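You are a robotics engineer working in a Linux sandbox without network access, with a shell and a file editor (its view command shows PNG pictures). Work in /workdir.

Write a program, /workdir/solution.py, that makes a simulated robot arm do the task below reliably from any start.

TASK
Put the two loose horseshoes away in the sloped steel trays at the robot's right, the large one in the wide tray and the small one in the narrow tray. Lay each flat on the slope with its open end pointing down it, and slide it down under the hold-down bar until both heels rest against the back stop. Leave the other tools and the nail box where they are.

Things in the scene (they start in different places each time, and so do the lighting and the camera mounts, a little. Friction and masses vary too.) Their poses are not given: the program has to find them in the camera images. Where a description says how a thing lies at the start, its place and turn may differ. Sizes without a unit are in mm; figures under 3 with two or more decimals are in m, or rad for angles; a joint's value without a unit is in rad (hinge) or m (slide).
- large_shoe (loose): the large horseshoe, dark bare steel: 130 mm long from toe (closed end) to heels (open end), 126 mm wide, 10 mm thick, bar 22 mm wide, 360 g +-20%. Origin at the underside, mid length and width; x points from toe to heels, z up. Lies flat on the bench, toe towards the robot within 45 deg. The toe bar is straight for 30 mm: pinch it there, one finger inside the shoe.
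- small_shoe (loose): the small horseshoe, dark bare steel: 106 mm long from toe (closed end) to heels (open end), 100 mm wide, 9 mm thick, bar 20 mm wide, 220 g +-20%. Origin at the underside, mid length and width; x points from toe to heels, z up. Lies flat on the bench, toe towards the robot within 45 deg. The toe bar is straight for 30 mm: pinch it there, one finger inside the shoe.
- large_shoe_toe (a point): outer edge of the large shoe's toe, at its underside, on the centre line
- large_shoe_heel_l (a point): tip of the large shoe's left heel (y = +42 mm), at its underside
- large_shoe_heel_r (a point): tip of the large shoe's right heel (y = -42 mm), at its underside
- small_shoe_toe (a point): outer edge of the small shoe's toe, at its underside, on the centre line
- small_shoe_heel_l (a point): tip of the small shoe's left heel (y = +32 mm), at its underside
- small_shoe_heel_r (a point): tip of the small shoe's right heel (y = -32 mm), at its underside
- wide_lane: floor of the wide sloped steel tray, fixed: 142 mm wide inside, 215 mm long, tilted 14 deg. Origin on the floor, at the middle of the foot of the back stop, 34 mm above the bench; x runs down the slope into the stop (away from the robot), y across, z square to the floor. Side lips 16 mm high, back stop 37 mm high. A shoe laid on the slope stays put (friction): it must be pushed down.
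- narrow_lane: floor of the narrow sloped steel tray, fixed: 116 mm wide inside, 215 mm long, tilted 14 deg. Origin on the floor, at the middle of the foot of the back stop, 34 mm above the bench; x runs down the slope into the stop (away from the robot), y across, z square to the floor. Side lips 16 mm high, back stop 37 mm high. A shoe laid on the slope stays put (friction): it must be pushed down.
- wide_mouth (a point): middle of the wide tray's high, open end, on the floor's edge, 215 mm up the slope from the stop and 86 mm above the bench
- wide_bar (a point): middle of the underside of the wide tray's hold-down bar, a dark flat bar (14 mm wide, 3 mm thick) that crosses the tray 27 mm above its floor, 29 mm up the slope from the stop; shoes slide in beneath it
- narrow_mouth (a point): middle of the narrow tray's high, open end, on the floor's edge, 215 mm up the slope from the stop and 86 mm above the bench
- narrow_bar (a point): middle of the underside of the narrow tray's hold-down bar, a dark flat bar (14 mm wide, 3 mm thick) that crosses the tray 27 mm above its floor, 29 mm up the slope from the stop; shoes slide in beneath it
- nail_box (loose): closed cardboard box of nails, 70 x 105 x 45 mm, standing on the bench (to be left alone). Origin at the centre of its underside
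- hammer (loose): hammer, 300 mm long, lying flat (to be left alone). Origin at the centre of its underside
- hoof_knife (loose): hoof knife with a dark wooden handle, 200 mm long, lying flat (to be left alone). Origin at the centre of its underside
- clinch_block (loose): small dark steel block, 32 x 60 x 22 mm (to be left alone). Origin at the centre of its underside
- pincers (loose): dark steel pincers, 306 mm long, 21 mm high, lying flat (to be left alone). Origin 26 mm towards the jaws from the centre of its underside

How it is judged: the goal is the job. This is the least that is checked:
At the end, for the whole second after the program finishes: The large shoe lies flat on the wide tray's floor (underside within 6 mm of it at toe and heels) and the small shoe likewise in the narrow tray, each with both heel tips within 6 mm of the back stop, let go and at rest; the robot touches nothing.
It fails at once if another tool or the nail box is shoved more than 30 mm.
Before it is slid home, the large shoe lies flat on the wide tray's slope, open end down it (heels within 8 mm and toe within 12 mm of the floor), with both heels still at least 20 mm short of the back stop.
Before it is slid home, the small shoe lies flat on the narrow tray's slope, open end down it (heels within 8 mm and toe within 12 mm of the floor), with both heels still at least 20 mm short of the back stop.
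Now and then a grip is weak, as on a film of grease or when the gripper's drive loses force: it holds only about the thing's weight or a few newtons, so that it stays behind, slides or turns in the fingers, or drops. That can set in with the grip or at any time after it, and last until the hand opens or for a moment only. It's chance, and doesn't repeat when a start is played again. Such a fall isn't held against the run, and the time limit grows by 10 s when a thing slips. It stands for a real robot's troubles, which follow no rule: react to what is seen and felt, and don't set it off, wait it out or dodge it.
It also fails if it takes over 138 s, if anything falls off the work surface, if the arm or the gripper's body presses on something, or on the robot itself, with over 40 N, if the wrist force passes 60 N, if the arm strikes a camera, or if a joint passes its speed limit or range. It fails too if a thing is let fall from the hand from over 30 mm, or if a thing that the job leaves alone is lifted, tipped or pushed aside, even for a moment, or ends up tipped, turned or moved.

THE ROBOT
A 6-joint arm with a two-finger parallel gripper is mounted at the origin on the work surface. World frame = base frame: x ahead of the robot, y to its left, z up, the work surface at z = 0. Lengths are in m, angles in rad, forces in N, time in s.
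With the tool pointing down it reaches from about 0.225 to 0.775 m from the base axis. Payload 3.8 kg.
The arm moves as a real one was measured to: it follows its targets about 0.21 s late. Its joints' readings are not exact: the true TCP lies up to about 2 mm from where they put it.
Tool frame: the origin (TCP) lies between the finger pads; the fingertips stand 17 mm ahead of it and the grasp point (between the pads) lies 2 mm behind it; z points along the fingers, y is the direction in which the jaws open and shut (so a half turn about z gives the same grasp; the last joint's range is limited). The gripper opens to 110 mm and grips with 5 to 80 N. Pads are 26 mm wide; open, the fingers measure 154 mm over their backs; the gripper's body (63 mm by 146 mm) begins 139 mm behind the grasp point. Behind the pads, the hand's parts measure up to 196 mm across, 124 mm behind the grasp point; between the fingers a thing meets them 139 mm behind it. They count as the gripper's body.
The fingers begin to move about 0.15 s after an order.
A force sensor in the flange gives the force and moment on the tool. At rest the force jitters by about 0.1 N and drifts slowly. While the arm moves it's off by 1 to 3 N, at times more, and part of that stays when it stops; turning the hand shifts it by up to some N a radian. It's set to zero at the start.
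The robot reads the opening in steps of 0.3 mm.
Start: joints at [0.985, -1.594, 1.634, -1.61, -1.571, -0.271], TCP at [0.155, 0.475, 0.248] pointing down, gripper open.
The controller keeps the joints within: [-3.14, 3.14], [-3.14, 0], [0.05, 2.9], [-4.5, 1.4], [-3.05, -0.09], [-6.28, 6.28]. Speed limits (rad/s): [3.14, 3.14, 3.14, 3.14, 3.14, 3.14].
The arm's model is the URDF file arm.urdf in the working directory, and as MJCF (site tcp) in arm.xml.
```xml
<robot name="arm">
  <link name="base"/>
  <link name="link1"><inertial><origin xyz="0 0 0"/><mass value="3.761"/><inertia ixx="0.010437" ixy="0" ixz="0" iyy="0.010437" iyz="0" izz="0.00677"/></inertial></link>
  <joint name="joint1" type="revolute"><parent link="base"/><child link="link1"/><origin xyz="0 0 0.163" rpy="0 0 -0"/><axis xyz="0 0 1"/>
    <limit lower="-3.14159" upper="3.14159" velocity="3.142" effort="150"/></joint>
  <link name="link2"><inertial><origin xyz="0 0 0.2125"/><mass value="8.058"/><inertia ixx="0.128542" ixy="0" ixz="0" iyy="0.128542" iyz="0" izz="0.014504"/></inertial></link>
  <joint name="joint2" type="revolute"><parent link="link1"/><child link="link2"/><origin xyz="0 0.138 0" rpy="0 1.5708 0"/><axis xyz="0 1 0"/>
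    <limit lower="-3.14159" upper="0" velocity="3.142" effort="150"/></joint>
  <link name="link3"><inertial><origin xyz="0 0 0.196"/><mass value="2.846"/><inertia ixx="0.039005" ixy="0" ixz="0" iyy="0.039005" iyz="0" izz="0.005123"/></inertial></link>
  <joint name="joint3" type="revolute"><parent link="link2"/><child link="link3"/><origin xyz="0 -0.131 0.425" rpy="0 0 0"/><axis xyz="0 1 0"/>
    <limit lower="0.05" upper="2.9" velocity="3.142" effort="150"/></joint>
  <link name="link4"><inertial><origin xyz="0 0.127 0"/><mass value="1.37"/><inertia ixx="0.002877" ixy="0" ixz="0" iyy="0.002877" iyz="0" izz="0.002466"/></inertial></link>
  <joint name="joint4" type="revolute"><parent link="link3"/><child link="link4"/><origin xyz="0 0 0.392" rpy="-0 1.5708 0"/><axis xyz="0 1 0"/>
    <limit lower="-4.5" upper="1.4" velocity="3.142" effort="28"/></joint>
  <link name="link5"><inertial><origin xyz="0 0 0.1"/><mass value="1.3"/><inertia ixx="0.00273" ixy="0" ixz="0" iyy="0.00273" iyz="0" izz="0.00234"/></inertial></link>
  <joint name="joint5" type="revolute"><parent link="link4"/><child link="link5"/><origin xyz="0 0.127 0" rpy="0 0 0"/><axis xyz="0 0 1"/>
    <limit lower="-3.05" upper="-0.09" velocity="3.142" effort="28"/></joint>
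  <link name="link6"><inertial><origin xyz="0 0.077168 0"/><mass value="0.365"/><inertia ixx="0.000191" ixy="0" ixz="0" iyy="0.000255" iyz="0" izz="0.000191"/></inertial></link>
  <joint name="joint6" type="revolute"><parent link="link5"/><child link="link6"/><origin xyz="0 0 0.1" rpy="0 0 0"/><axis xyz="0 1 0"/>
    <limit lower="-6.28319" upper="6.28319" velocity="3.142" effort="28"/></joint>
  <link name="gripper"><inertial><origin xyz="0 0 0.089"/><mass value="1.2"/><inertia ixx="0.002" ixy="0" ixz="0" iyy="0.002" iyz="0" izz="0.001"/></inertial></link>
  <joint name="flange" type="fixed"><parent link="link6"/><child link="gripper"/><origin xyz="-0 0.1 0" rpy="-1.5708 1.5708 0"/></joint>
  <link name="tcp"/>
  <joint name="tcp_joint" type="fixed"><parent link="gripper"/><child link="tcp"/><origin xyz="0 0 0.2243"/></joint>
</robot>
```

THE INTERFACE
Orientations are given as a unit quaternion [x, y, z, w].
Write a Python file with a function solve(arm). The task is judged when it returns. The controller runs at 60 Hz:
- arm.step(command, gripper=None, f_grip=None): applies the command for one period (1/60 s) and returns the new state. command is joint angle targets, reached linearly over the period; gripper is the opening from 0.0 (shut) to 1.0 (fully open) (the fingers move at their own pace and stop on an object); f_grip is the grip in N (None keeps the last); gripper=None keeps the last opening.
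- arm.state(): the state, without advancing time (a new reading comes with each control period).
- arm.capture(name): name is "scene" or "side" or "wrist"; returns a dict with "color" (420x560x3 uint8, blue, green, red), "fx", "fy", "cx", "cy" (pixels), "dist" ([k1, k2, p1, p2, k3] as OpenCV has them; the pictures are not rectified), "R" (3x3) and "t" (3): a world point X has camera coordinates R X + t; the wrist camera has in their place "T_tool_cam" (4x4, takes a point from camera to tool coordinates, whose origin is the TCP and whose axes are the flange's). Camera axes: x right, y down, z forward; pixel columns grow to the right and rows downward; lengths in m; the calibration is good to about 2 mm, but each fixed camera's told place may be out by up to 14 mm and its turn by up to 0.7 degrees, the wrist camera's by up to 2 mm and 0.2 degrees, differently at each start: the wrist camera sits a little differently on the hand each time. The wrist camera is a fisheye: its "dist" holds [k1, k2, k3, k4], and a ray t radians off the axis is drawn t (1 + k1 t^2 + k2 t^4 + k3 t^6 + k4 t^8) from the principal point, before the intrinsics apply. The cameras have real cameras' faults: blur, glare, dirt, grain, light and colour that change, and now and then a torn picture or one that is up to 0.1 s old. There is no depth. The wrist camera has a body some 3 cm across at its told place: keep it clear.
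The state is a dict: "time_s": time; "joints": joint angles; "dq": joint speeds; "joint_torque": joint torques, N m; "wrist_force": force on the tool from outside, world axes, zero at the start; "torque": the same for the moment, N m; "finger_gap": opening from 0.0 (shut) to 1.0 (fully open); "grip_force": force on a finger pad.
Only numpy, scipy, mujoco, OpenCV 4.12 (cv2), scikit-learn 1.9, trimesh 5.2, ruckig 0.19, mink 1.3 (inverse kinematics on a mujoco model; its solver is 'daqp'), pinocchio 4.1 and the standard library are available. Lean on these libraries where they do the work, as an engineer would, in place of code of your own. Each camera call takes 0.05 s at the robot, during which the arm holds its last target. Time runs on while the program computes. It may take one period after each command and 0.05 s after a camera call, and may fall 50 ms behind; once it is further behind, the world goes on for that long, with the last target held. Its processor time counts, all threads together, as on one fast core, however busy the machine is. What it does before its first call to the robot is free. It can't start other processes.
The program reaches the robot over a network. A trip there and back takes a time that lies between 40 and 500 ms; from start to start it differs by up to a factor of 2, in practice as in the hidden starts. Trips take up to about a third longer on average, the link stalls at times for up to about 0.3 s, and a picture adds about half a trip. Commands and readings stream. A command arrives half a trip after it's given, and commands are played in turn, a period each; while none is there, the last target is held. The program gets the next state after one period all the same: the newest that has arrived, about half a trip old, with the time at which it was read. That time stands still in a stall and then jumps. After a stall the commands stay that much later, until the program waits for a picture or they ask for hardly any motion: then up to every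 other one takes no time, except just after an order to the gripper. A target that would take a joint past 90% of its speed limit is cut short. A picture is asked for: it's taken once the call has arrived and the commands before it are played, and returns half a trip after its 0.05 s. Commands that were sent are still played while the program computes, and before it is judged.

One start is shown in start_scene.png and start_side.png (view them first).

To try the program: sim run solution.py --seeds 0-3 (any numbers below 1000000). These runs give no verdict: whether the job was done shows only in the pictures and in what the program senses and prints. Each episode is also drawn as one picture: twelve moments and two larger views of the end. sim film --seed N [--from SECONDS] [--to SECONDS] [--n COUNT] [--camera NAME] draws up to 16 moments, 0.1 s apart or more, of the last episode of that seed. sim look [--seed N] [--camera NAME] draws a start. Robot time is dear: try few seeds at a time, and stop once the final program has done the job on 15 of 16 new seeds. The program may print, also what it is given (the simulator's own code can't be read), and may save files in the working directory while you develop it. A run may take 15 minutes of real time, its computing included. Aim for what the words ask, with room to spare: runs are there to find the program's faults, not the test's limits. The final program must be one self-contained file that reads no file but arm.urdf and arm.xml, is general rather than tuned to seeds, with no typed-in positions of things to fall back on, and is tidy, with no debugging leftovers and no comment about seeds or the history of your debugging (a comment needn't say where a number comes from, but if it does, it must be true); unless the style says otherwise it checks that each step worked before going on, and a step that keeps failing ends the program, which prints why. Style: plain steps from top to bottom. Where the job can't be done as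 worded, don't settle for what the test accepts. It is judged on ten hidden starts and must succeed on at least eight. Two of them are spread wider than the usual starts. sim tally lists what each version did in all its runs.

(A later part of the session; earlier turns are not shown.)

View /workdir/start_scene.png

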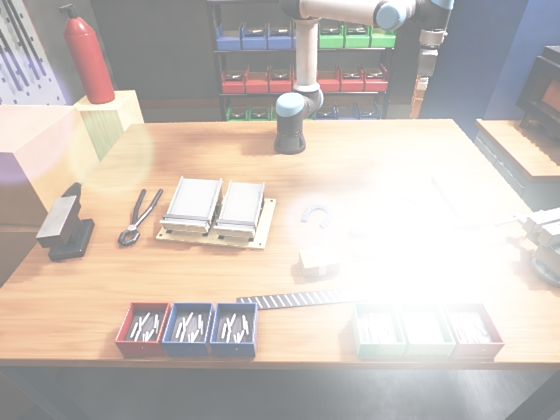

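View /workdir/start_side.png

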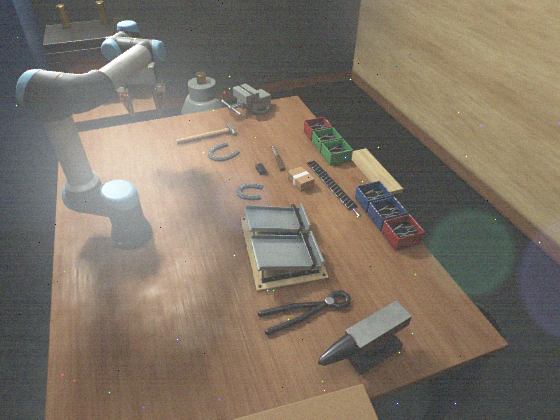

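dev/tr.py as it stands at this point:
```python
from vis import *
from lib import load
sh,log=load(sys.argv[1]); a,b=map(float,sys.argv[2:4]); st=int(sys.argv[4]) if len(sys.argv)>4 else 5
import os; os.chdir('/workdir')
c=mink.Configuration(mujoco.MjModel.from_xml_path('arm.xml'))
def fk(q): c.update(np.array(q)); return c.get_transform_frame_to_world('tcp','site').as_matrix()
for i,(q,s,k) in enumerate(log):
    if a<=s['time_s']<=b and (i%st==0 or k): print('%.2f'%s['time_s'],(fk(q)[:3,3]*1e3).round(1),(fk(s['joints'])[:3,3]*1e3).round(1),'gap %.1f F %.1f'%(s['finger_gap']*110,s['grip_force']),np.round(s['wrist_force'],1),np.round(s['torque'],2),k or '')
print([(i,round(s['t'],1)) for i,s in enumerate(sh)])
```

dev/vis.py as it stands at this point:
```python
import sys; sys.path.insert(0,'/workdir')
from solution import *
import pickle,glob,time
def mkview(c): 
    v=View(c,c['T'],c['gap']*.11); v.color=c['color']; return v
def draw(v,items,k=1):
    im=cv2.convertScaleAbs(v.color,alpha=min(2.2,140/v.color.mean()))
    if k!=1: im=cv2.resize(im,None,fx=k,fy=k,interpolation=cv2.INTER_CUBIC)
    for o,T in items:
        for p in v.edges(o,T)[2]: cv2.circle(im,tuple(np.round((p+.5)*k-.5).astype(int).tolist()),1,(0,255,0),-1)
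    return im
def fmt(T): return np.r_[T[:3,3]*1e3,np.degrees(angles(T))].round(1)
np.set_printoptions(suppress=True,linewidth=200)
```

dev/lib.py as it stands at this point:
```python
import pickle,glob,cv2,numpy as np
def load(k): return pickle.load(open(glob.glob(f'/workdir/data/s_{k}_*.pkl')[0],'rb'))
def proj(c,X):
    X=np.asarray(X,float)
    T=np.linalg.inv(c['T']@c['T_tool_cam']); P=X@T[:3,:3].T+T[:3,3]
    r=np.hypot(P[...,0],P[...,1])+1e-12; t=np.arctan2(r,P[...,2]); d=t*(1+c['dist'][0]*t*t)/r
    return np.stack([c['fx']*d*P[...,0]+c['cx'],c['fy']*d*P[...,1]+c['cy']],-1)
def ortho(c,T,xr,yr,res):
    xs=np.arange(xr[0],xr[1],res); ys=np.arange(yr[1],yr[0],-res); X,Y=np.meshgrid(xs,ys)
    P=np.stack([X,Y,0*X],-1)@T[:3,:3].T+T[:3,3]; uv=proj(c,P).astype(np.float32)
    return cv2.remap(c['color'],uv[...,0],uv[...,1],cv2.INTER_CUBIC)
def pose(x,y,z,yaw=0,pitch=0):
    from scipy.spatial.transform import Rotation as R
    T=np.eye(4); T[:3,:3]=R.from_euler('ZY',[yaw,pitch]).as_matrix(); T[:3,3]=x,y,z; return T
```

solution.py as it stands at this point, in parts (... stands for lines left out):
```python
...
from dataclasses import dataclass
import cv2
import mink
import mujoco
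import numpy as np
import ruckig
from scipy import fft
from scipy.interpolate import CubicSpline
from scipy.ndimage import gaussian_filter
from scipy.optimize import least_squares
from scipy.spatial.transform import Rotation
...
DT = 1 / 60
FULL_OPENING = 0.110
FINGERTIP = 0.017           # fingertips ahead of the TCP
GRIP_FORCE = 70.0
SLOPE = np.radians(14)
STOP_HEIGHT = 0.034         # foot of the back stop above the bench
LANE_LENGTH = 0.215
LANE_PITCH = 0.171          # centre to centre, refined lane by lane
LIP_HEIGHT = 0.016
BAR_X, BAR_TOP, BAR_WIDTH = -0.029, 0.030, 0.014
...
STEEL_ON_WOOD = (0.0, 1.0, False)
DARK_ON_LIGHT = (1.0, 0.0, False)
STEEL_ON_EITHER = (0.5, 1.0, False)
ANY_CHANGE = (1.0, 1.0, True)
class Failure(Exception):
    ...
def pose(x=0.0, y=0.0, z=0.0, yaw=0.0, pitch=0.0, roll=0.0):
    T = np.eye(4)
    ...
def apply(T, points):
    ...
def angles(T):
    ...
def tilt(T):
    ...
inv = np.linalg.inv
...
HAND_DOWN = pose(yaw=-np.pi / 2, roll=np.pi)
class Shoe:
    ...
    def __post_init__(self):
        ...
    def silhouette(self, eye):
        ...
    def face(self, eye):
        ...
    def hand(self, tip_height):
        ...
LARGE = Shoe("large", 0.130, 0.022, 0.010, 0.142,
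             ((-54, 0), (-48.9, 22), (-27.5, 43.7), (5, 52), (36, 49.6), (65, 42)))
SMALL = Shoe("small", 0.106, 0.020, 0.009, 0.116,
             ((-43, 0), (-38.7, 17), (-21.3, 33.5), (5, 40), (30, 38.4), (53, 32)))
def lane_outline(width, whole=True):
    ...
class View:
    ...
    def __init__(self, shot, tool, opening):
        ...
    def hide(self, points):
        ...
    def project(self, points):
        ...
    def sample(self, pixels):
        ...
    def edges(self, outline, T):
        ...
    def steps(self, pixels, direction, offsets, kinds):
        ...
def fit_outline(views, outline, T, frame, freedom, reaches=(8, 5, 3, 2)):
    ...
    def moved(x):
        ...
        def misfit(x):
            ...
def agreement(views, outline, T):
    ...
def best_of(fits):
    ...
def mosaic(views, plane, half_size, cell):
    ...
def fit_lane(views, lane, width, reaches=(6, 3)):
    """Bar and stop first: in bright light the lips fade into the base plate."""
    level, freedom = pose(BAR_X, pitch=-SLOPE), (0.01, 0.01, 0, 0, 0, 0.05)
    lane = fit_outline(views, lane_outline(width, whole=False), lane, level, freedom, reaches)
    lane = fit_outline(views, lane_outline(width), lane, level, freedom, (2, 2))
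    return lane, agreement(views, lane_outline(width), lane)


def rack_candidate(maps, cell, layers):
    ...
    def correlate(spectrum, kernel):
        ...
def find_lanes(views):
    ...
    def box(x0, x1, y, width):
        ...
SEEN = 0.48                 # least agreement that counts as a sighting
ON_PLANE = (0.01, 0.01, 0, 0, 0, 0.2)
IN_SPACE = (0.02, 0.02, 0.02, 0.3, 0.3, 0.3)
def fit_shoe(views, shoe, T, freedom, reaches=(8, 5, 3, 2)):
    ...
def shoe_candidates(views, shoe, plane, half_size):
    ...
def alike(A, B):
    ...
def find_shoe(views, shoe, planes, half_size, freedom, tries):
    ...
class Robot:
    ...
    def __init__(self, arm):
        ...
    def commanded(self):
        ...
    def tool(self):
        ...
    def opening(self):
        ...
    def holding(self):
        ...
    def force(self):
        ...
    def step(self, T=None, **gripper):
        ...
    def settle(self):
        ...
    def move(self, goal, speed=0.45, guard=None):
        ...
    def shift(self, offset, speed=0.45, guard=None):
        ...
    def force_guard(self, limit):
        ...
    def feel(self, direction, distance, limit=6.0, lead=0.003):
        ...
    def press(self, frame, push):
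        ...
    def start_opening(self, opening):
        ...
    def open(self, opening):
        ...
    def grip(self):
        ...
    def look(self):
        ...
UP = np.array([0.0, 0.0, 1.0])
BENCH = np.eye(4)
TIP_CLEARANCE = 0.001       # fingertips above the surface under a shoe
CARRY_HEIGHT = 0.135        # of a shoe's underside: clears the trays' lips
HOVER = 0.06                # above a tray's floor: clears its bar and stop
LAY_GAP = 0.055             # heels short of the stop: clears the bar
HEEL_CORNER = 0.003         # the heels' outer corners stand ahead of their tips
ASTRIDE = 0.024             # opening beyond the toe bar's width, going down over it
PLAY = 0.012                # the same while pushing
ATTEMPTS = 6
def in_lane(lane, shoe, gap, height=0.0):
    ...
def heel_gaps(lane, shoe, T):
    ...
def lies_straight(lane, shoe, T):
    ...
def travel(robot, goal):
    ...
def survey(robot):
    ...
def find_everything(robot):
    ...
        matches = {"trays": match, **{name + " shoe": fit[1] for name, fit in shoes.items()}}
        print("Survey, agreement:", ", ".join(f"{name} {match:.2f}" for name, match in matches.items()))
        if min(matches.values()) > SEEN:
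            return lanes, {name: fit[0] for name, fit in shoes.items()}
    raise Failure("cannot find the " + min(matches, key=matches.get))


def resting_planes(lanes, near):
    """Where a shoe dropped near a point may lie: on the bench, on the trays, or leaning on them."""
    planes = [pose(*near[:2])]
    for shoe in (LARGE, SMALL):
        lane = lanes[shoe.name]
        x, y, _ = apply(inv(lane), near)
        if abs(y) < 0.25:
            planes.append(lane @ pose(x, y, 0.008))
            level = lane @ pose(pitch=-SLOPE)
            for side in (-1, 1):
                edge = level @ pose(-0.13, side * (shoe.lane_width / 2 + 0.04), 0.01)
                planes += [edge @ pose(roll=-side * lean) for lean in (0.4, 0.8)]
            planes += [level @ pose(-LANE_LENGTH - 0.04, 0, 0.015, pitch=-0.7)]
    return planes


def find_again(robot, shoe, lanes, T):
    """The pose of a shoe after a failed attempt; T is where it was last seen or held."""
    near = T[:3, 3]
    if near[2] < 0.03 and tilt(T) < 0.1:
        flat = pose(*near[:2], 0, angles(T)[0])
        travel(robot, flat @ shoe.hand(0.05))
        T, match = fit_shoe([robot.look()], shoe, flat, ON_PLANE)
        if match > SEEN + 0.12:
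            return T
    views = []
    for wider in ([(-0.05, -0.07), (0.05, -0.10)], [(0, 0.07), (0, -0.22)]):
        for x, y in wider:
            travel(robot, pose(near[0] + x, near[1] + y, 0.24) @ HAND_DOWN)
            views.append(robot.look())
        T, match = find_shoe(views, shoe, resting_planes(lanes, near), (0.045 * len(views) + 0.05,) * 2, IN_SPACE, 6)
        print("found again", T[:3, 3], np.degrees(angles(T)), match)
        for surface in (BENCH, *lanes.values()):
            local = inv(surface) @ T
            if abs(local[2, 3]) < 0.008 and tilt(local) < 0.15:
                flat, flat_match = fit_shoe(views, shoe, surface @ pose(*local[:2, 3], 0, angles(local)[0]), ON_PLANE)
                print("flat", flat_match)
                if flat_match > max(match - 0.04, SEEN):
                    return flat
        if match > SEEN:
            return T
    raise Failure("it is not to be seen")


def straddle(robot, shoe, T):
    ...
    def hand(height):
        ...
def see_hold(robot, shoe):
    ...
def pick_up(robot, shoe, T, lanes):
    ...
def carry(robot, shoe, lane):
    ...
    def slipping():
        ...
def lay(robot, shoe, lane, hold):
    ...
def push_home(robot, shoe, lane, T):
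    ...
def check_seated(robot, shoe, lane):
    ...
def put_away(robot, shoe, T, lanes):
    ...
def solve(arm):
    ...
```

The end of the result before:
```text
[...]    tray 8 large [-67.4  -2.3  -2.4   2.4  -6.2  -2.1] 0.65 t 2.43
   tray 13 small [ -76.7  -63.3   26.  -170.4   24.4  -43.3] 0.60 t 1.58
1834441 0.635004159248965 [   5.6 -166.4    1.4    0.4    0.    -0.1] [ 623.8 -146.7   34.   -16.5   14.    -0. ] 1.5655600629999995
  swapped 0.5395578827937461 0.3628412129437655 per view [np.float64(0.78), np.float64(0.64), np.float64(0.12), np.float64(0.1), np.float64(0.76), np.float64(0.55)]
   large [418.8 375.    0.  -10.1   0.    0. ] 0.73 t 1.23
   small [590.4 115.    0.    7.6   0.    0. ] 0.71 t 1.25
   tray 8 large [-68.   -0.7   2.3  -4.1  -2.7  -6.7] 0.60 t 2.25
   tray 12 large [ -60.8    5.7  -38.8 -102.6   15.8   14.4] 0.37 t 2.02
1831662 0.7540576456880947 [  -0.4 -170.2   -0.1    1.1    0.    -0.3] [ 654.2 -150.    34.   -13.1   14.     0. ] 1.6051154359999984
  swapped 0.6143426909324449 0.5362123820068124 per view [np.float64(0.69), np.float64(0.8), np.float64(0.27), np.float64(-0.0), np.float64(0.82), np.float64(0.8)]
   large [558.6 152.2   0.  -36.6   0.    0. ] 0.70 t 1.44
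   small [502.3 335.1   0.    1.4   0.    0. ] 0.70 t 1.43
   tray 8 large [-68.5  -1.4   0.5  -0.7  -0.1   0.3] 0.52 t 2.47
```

```bash
cd /workdir; python - <<'EOF'
s=open('solution.py').read()
s=s.replace('''    level, freedom = pose(BAR_X''','''    views = sorted(views, key=lambda view: abs(apply(inv(lane), view.camera[:3, 3])[1] + 0.03))[:2]
    level, freedom = pose(BAR_X''').replace('"""Bar and stop first: in bright light the lips fade into the base plate."""','"""Fit a tray in the two views most nearly above it: bar and stop first, as bright light washes out the lips."""')
a=s.index("def resting_planes"); b=s.index("def find_again")
s=s[:a]+'''def resting_planes(lanes, near):
    """Where a shoe dropped near a point may lie: planes for lying flat, and for leaning on the trays."""
    flat, leaning = [pose(*near[:2])], []
    for shoe in (LARGE, SMALL):
        lane = lanes[shoe.name]
        x, y, _ = apply(inv(lane), near)
        if abs(y) < 0.25:
            flat.append(lane @ pose(x, y, 0.008))
            level = lane @ pose(pitch=-SLOPE)
            for side in (-1, 1):
                edge = level @ pose(-0.13, side * (shoe.lane_width / 2 + 0.04), 0.01)
                leaning += [edge @ pose(roll=-side * lean) for lean in (0.4, 0.8)]
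            leaning.append(level @ pose(-LANE_LENGTH - 0.04, 0, 0.015, pitch=-0.7))
    return flat, leaning


'''+s[b:]
s=s.replace('''        T, match = find_shoe(views, shoe, resting_planes(lanes, near), (0.045 * len(views) + 0.05,) * 2, IN_SPACE, 6)
''','''        flat, leaning = resting_planes(lanes, near)
        T, match = find_shoe(views, shoe, flat, (0.045 * len(views) + 0.05,) * 2, IN_SPACE, 5)
        if match < SEEN + 0.1 and leaning:
            T, match = best_of([(T, match), find_shoe(views, shoe, leaning, (0.12, 0.12), IN_SPACE, 5)])
''').replace('''flat, flat_match = fit_shoe(views, shoe, surface''','''lying, lying_match = fit_shoe(views, shoe, surface''').replace('''                print("flat", flat_match)
                if flat_match > max(match - 0.04, SEEN):
                    return flat''','''                print("flat", lying_match)
                if lying_match > max(match - 0.04, SEEN):
                    return lying''')
open('solution.py','w').write(s)
h=open('dev/harness.py').read()
h=h.replace("    k='%d'","    finally: k='%d'")
open('dev/harness.py','w').write(h)
EOF
cat solution.py dev/harness.py > dev/try.py; time sim run dev/try.py --seeds 3,5,7,8
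```

```text
seed 3: ran (74.31 s, 1.06 s of it while the program computed)
  peaks (forces smoothed over 0.04 s; joint_speed as a share of its limit): {'wrist_N': 35.27, 'joint_speed': 0.38}
  printed:
    10.1 Survey, agreement: trays 0.60, large shoe 0.75, small shoe 0.74
    18.6 touch -0.0006550024721302776 0.6981343829994664
    22.0 hold [-0.5938  0.7662 -0.1741] [ 2.4802 -0.6478  1.6038] 0.7165830824164786 0.01922660633484163 64.03973663924262
    26.5 hold [-0.7637 -1.8277 -4.6897] [ 3.8617 -0.9213 -3.1778] 0.6265992497851206 0.01922660633484163 64.00868307799101
    31.6 lay -0.0011399674848328219 0.03215484162895928
    32.6 laid [-0.1204  0.0026  0.    ] [-0.7586  0.     -0.    ] 0.681304295438932
    39.2 press 1.6666666666666667 [ 0.1048 -0.1419  0.2751] [ 2.879  -0.7743  0.1082]
    39.2 push short -0.0018369682595873599
    42.8 The large shoe's heel tips are 2.1 and 1.9 mm from the stop (agreement 0.60).
    49.8 touch -0.0007285504041536876 0.7333889916601232
    53.1 hold [-1.04    1.873   1.1299] [ 4.07   -1.3318  1.4589] 0.7123648651254493 0.017569140271493214 61.54808172243065
    56.5 hold [-1.3127  1.5477  2.4383] [ 3.9151 -2.8502 -0.7672] 0.5845502477130459 0.017569140271493214 61.519208085355785
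    61.7 lay -0.0012352191007108174 0.030165882352941178
    62.9 laid [-0.1079  0.0004  0.    ] [-0.3099  0.     -0.    ] 0.7208269985848812
    69.1 press 1.5166666666666666 [-0.0417 -0.3107  0.44  ] [ 3.904  -0.4237  0.2024]
    69.1 push short -0.0018295069289833432
    72.7 The small shoe's heel tips are 1.1 and 0.8 mm from the stop (agreement 0.61).
    72.7 Both shoes are put away.
    log 1904153
seed 5: ran (92.9 s, 1.02 s of it while the program computed)
  peaks (forces smoothed over 0.04 s; joint_speed as a share of its limit): {'wrist_N': 38.2, 'joint_speed': 0.37}
  printed:
    11.1 Survey, agreement: trays 0.61, large shoe 0.73, small shoe 0.73
    20.2 touch -0.000719103213376409 0.6893633379497274
    24.0 hold [ 0.0765  1.0651 -1.9761] [ 3.3052 -1.1317  1.9455] 0.7536415973646103 0.01922660633484163 64.95951225981116
    28.3 hold [ 0.7535 -1.235  -6.3174] [ 5.2955 -1.6983 -3.9145] 0.6814812905634896 0.01922660633484163 64.931570305489
    34.1 lay -0.0012668709370160895 0.03348081447963801
    35.4 laid [-0.1207  0.0038  0.    ] [-2.8918  0.      0.    ] 0.6491362627258439
    42.8 press 2.0166666666666666 [ 0.5429 -1.3706  0.5241] [ 3.964  -0.7243 -0.3075]
    42.8 push short -0.0014016793333408023
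    46.6 The large shoe's heel tips are 0.8 and 1.3 mm from the stop (agreement 0.59).
    53.6 touch -0.000599037820271861 0.7288234955689472
    57.5 The small shoe, attempt 1: it slipped out of the fingers.
    65.4 touch -0.0010355302263270298 0.706358150322694
    69.2 hold [-0.7782  3.0064 -0.3416] [ 6.3017 -0.0755  2.909 ] 0.6980686202161525 0.011602262443438914 72.81195036037388
    73.1 hold [ 1.5496  2.6427 -5.0014] [ 5.1707 -2.9494  3.773 ] 0.6746658651740216 0.011602262443438914 72.78630894335947
    79.2 lay -0.0017339146121464408 0.031160361990950233
    80.5 laid [-0.11    0.0011  0.    ] [-0.0222  0.      0.    ] 0.691232750570541
    87.3 press 1.6 [ 0.2512 -0.5642  0.3592] [ 3.9914 -0.7052  1.095 ]
    87.3 push short -0.0018847051628936573
    91.2 The small shoe's heel tips are 1.1 and 0.9 mm from the stop (agreement 0.60).
    91.2 Both shoes are put away.
    log 1909909
seed 7: ran (38.42 s, 2.95 s of it while the program computed)
  peaks (forces smoothed over 0.04 s; joint_speed as a share of its limit): {'wrist_N': 1.5, 'joint_speed': 0.37}
  printed:
    10.6 Survey, agreement: trays 0.46, large shoe 0.74, small shoe 0.73
    23.4 Survey, agreement: trays 0.47, large shoe 0.74, small shoe 0.73
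    35.7 Survey, agreement: trays 0.46, large shoe 0.73, small shoe 0.73
    35.7 Stopped: cannot find the trays.
    log 1895029
seed 8: ran (82.92 s, 1.0 s of it while the program computed)
  peaks (forces smoothed over 0.04 s; joint_speed as a share of its limit): {'wrist_N': 41.67, 'joint_speed': 0.4}
  printed:
    11.5 Survey, agreement: trays 0.71, large shoe 0.72, small shoe 0.72
    20.4 touch -0.0006638773961047499 0.7106544032181358
    24.2 hold [ 0.0054 -0.1931 -3.0441] [ 1.7715 -2.2565  0.6787] 0.7051710227581768 0.018895113122171948 65.33845596481115
    28.4 hold [-0.7846 -1.1786 -2.0585] [ 2.9812 -1.5431 -2.6077] 0.6517760002822027 0.018895113122171948 65.32696978189051
    34.1 lay -0.0011985501970614224 0.03248633484162897
    35.5 laid [-0.1202  0.0019  0.    ] [-2.147  0.     0.   ] 0.5816596883678483
    42.6 press 1.95 [ 0.1648 -0.3714  0.3311] [ 3.9681 -0.5525 -1.5372]
    42.6 push short -0.0014496609296339585
    46.5 The large shoe's heel tips are 1.1 and 0.8 mm from the stop (agreement 0.58).
    54.4 touch -0.0006522207966101062 0.7380652866439871
    58.2 hold [-1.7295  0.6725  0.4122] [ 2.8159 -0.4643 -0.2098] 0.6780562256255653 0.017569140271493214 60.23798212277285
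    63.2 hold [-1.3953  0.3265  0.1586] [ 2.8616 -2.4596 -1.2638] 0.6277216743282613 0.017569140271493214 60.204447178276865
    68.9 lay -0.0012591930566390151 0.030165882352941178
    70.3 laid [-0.1085  0.001   0.    ] [-0.7632  0.     -0.    ] 0.6198909890005009
    77.2 press 1.9166666666666667 [0.2196 0.3043 0.4045] [ 3.9578 -0.1236 -0.5313]
    77.2 push short -0.0016792029787352225
    81.2 The small shoe's heel tips are 2.0 and 1.2 mm from the stop (agreement 0.61).
    81.2 Both shoes are put away.
    log 1906947
seed 3 drawn, picture: /workdir/pics/film_11_3.png
seed 5 drawn, picture: /workdir/pics/film_11_5.png
seed 7 drawn, picture: /workdir/pics/film_11_7.png
seed 8 drawn, picture: /workdir/pics/film_11_8.png
4 run

real	4m18.026s
user	0m0.059s
sys	0m0.016s
```

```bash
cd /workdir; python dev/tr.py 1909909 54.8 57.6 4 | cut -c1-130; cat > dev/pk.py <<'EOF'
from vis import *
from lib import load
from scipy.signal import find_peaks
for k in sys.argv[1:]:
    log=load(k)[1]; F=np.array([np.linalg.norm(s['wrist_force']) for _,s,_ in log]); print(k,[(round(log[i][1]['time_s'],1),round(F[i])) for i in find_peaks(F,height=12,distance=60)[0]])
EOF
python dev/pk.py 1904153 1909909 1906947; cat > dev/t9.py <<'EOF'
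from vis import *
from lib import load
rows=[]
for k in (1895029,1904153):
    V=[mkview(c) for c in load(k)[0][:4]]; lanes,m=find_lanes(V); print(m,fmt(inv(lanes['large'])@lanes['small']),fmt(lanes['large']))
    for s in (LARGE,SMALL): print([(round(agreement([v],lane_outline(s.lane_width),lanes[s.name]),2),round(agreement([v],lane_outline(s.lane_width,False),lanes[s.name]),2)) for v in V[1:]])
    rows.append(np.hstack([draw(v,[(lane_outline(s.lane_width),lanes[s.name]) for s in (LARGE,SMALL)],2)[:700,300:900] for v in V[1:]]))
cv2.imwrite('/workdir/pics/m.png',np.vstack(rows))
EOF
python dev/t9.py
```

View /workdir/pics/m.png

```text
54.82 [545.  109.9  17.4] [545.  109.9  17.4] gap 44.1 F 0.0 [-1.2 -1.1  0.7] [-0.04  0.05  0.01] 
54.84 [545.  109.9  17.4] [545.  109.9  17.4] gap 44.1 F 0.0 [-1.3 -1.   0.6] [-0.04  0.04  0.01] 
54.84 [545.  109.9  17.4] [545.  109.9  17.4] gap 44.1 F 0.0 [-1.3 -1.   0.6] [-0.04  0.04  0.01] 
55.00 [545.  109.9  17.4] [545.  109.9  17.4] gap 44.1 F 0.0 [-1.1 -1.   0.3] [-0.04  0.05  0.  ] 
55.08 [545.  109.9  17.4] [545.  109.9  17.4] gap 44.1 F 0.0 [-1.3 -0.8  0.8] [-0.05  0.05  0.01] 
55.12 [545.  109.9  17.4] [545.  109.9  17.4] gap 44.1 F 0.0 [-1.1 -1.1  0.5] [-0.05  0.05  0.  ] 
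55.21 [545.  109.9  17.4] [545.2 109.9  17.5] gap 24.2 F 8.7 [-2.7 -1.8  4.7] [-0.47  2.16  0.01] 
55.27 [545.  109.9  17.4] [545.  109.9  17.4] gap 17.2 F 67.5 [-1.  -1.2 -0.3] [-0.06  0.16  0.04] 
55.35 [545.  109.9  17.4] [545.  109.9  17.4] gap 17.2 F 67.5 [-1.3 -1.  -0.1] [-0.15  0.2   0.04] 
55.41 [545.  109.9  17.4] [545.  109.9  17.4] gap 12.6 F 63.1 [-1.7 -0.5 -0.4] [0.1  0.21 0.05] 
55.47 [545.  109.9  17.4] [545.  110.   17.4] gap 12.9 F 56.6 [-1.8 -0.8  0.1] [0.   0.15 0.07] 
55.54 [545.  109.9  17.4] [545.  110.   17.4] gap 13.3 F 55.9 [-1.5 -0.8  0.5] [0.02 0.15 0.06] 
55.60 [545.  109.9  17.4] [545.  110.   17.4] gap 13.3 F 55.8 [-1.3 -0.7  0.3] [0.02 0.15 0.07] 
55.68 [545.  109.9  17.4] [545.  110.   17.4] gap 13.3 F 55.8 [-1.4 -0.6  0.2] [0.02 0.16 0.07] 
55.75 [545.  109.9  18.4] [545.  110.   17.4] gap 13.3 F 55.8 [-2.  -0.6  0.2] [0.02 0.15 0.07] 
55.79 [545.  109.9  21.8] [545.  110.   17.4] gap 13.3 F 55.8 [-1.2 -0.8  0.2] [0.02 0.15 0.07] 
55.87 [545.  109.9  27.1] [545.  110.   17.4] gap 13.3 F 55.8 [-1.6 -0.6  0.3] [0.01 0.15 0.07] 
55.93 [545.  109.9  32.5] [545.  110.   17.4] gap 13.3 F 55.8 [-1.7 -0.6  0.4] [0.01 0.15 0.08] 
56.02 [545.  109.9  36.2] [545.  110.   17.4] gap 13.3 F 55.8 [-1.7 -0.3 -0.1] [0.02 0.14 0.07] 
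56.06 [545.  109.9  37.3] [545.  110.   17.4] gap 13.3 F 55.8 [-1.5 -1.  -0.1] [0.01 0.14 0.07] 
56.14 [545.  109.9  37.4] [545.  110.   17.4] gap 13.3 F 55.8 [-1.7 -0.9  0.1] [0.01 0.14 0.07] 
56.21 [545.  109.9  37.4] [545.  110.   17.5] gap 13.3 F 55.8 [-1.3 -0.2 -1.4] [0.1  0.04 0.06] 
56.26 [545.  109.9  37.4] [544.9 110.   17.8] gap 13.3 F 55.8 [-1.1 -0.8 -2.2] [0.03 0.09 0.04] 
56.35 [545.  109.9  37.4] [544.8 110.   20.1] gap 13.3 F 55.6 [-1.5 -0.7 -1.8] [0.01 0.06 0.03] 
56.40 [545.  109.9  37.4] [544.8 110.   22.5] gap 12.9 F 55.6 [-0.7 -0.5 -1.5] [-0.01 -0.01 -0.01] 
56.48 [545.  109.9  37.4] [544.9 110.   27.6] gap 9.3 F 4.6 [-7.2 -1.   2.8] [-0.32  2.52  0.  ] 
56.55 [545.  109.9  37.4] [545.1 109.9  31.4] gap 2.3 F 0.0 [-0.9 -1.7  0.4] [-0.11  0.   -0.04] 
56.62 [545.  109.9  37.4] [545.2 109.9  34. ] gap 0.7 F 0.0 [-1.5 -1.4  0.6] [-0.14  0.06 -0.04] 
56.68 [545.  109.9  37.4] [545.2 109.9  35.6] gap 0.3 F 0.0 [-1.  -1.4  0.4] [-0.09  0.07 -0.01] 
56.71 [545.  109.9  37.4] [545.1 109.9  36. ] gap 0.3 F 0.0 [-0.8 -1.1 -0.2] [-0.09  0.04 -0.02] 
56.82 [545.  109.9  37.4] [545.1 109.9  36.9] gap 0.3 F 0.0 [-0.4 -1.6 -0.4] [-0.1   0.02 -0.03] 
57.52 [545.  109.9  37.4] [545.1 109.9  37.4] gap 0.3 F 0.0 [-0.6 -0.8  0. ] [-0.06  0.03 -0.02] 
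57.56 [545.  109.9  37.4] [545.  109.9  37.4] gap 0.3 F 0.0 [-0.3 -1.   0.1] [-0.07  0.03 -0.01] {'gripper': 0.39999999999999997, 
57.59 [545.  109.9  37.4] [545.  109.9  37.4] gap 0.3 F 0.0 [-0.5 -1.1 -0.2] [-0.06  0.03 -0.01] 
[(0, 2.8), (1, 5.6), (2, 8.3), (3, 11.0), (4, 16.8), (5, 24.0), (6, 28.3), (7, 35.4), (8, 46.6), (9, 50.3), (10, 57.5), (11, 60.3)
1904153 [(19.1, 25), (30.7, 31), (37.7, 27), (39.5, 16), (50.2, 36), (60.8, 34), (67.8, 27), (69.5, 14)]
1909909 [(20.8, 33), (21.8, 17), (33.0, 39), (41.1, 28), (43.2, 14), (54.2, 30), (65.9, 16), (78.1, 30), (86.1, 21), (87.8, 12)]
1906947 [(21.0, 32), (33.1, 43), (41.0, 28), (43.1, 14), (55.0, 25), (56.0, 13), (67.9, 33), (75.6, 25), (77.8, 13)]
0.4617496290922471 [ -2.3 169.7  -0.6  -1.2   0.    0.3] [ 573.8 -311.2   34.   -16.1   14.     0. ]
[(np.float64(0.08), np.float64(0.0)), (np.float64(0.54), np.float64(0.41)), (np.float64(0.38), np.float64(0.18))]
[(np.float64(0.58), np.float64(0.63)), (np.float64(0.55), np.float64(0.37)), (np.float64(0.02), np.float64(0.03))]
0.5964264317050921 [ -8.3 172.6  -2.1   0.8   0.   -0.2] [ 632.7 -310.    34.    -7.6   14.     0. ]
[(np.float64(0.0), np.float64(0.0)), (np.float64(0.76), np.float64(0.68)), (np.float64(0.56), np.float64(0.4))]
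[(np.float64(0.66), np.float64(0.68)), (np.float64(0.6), np.float64(0.43)), (np.float64(0.0), np.float64(0.0))]
```

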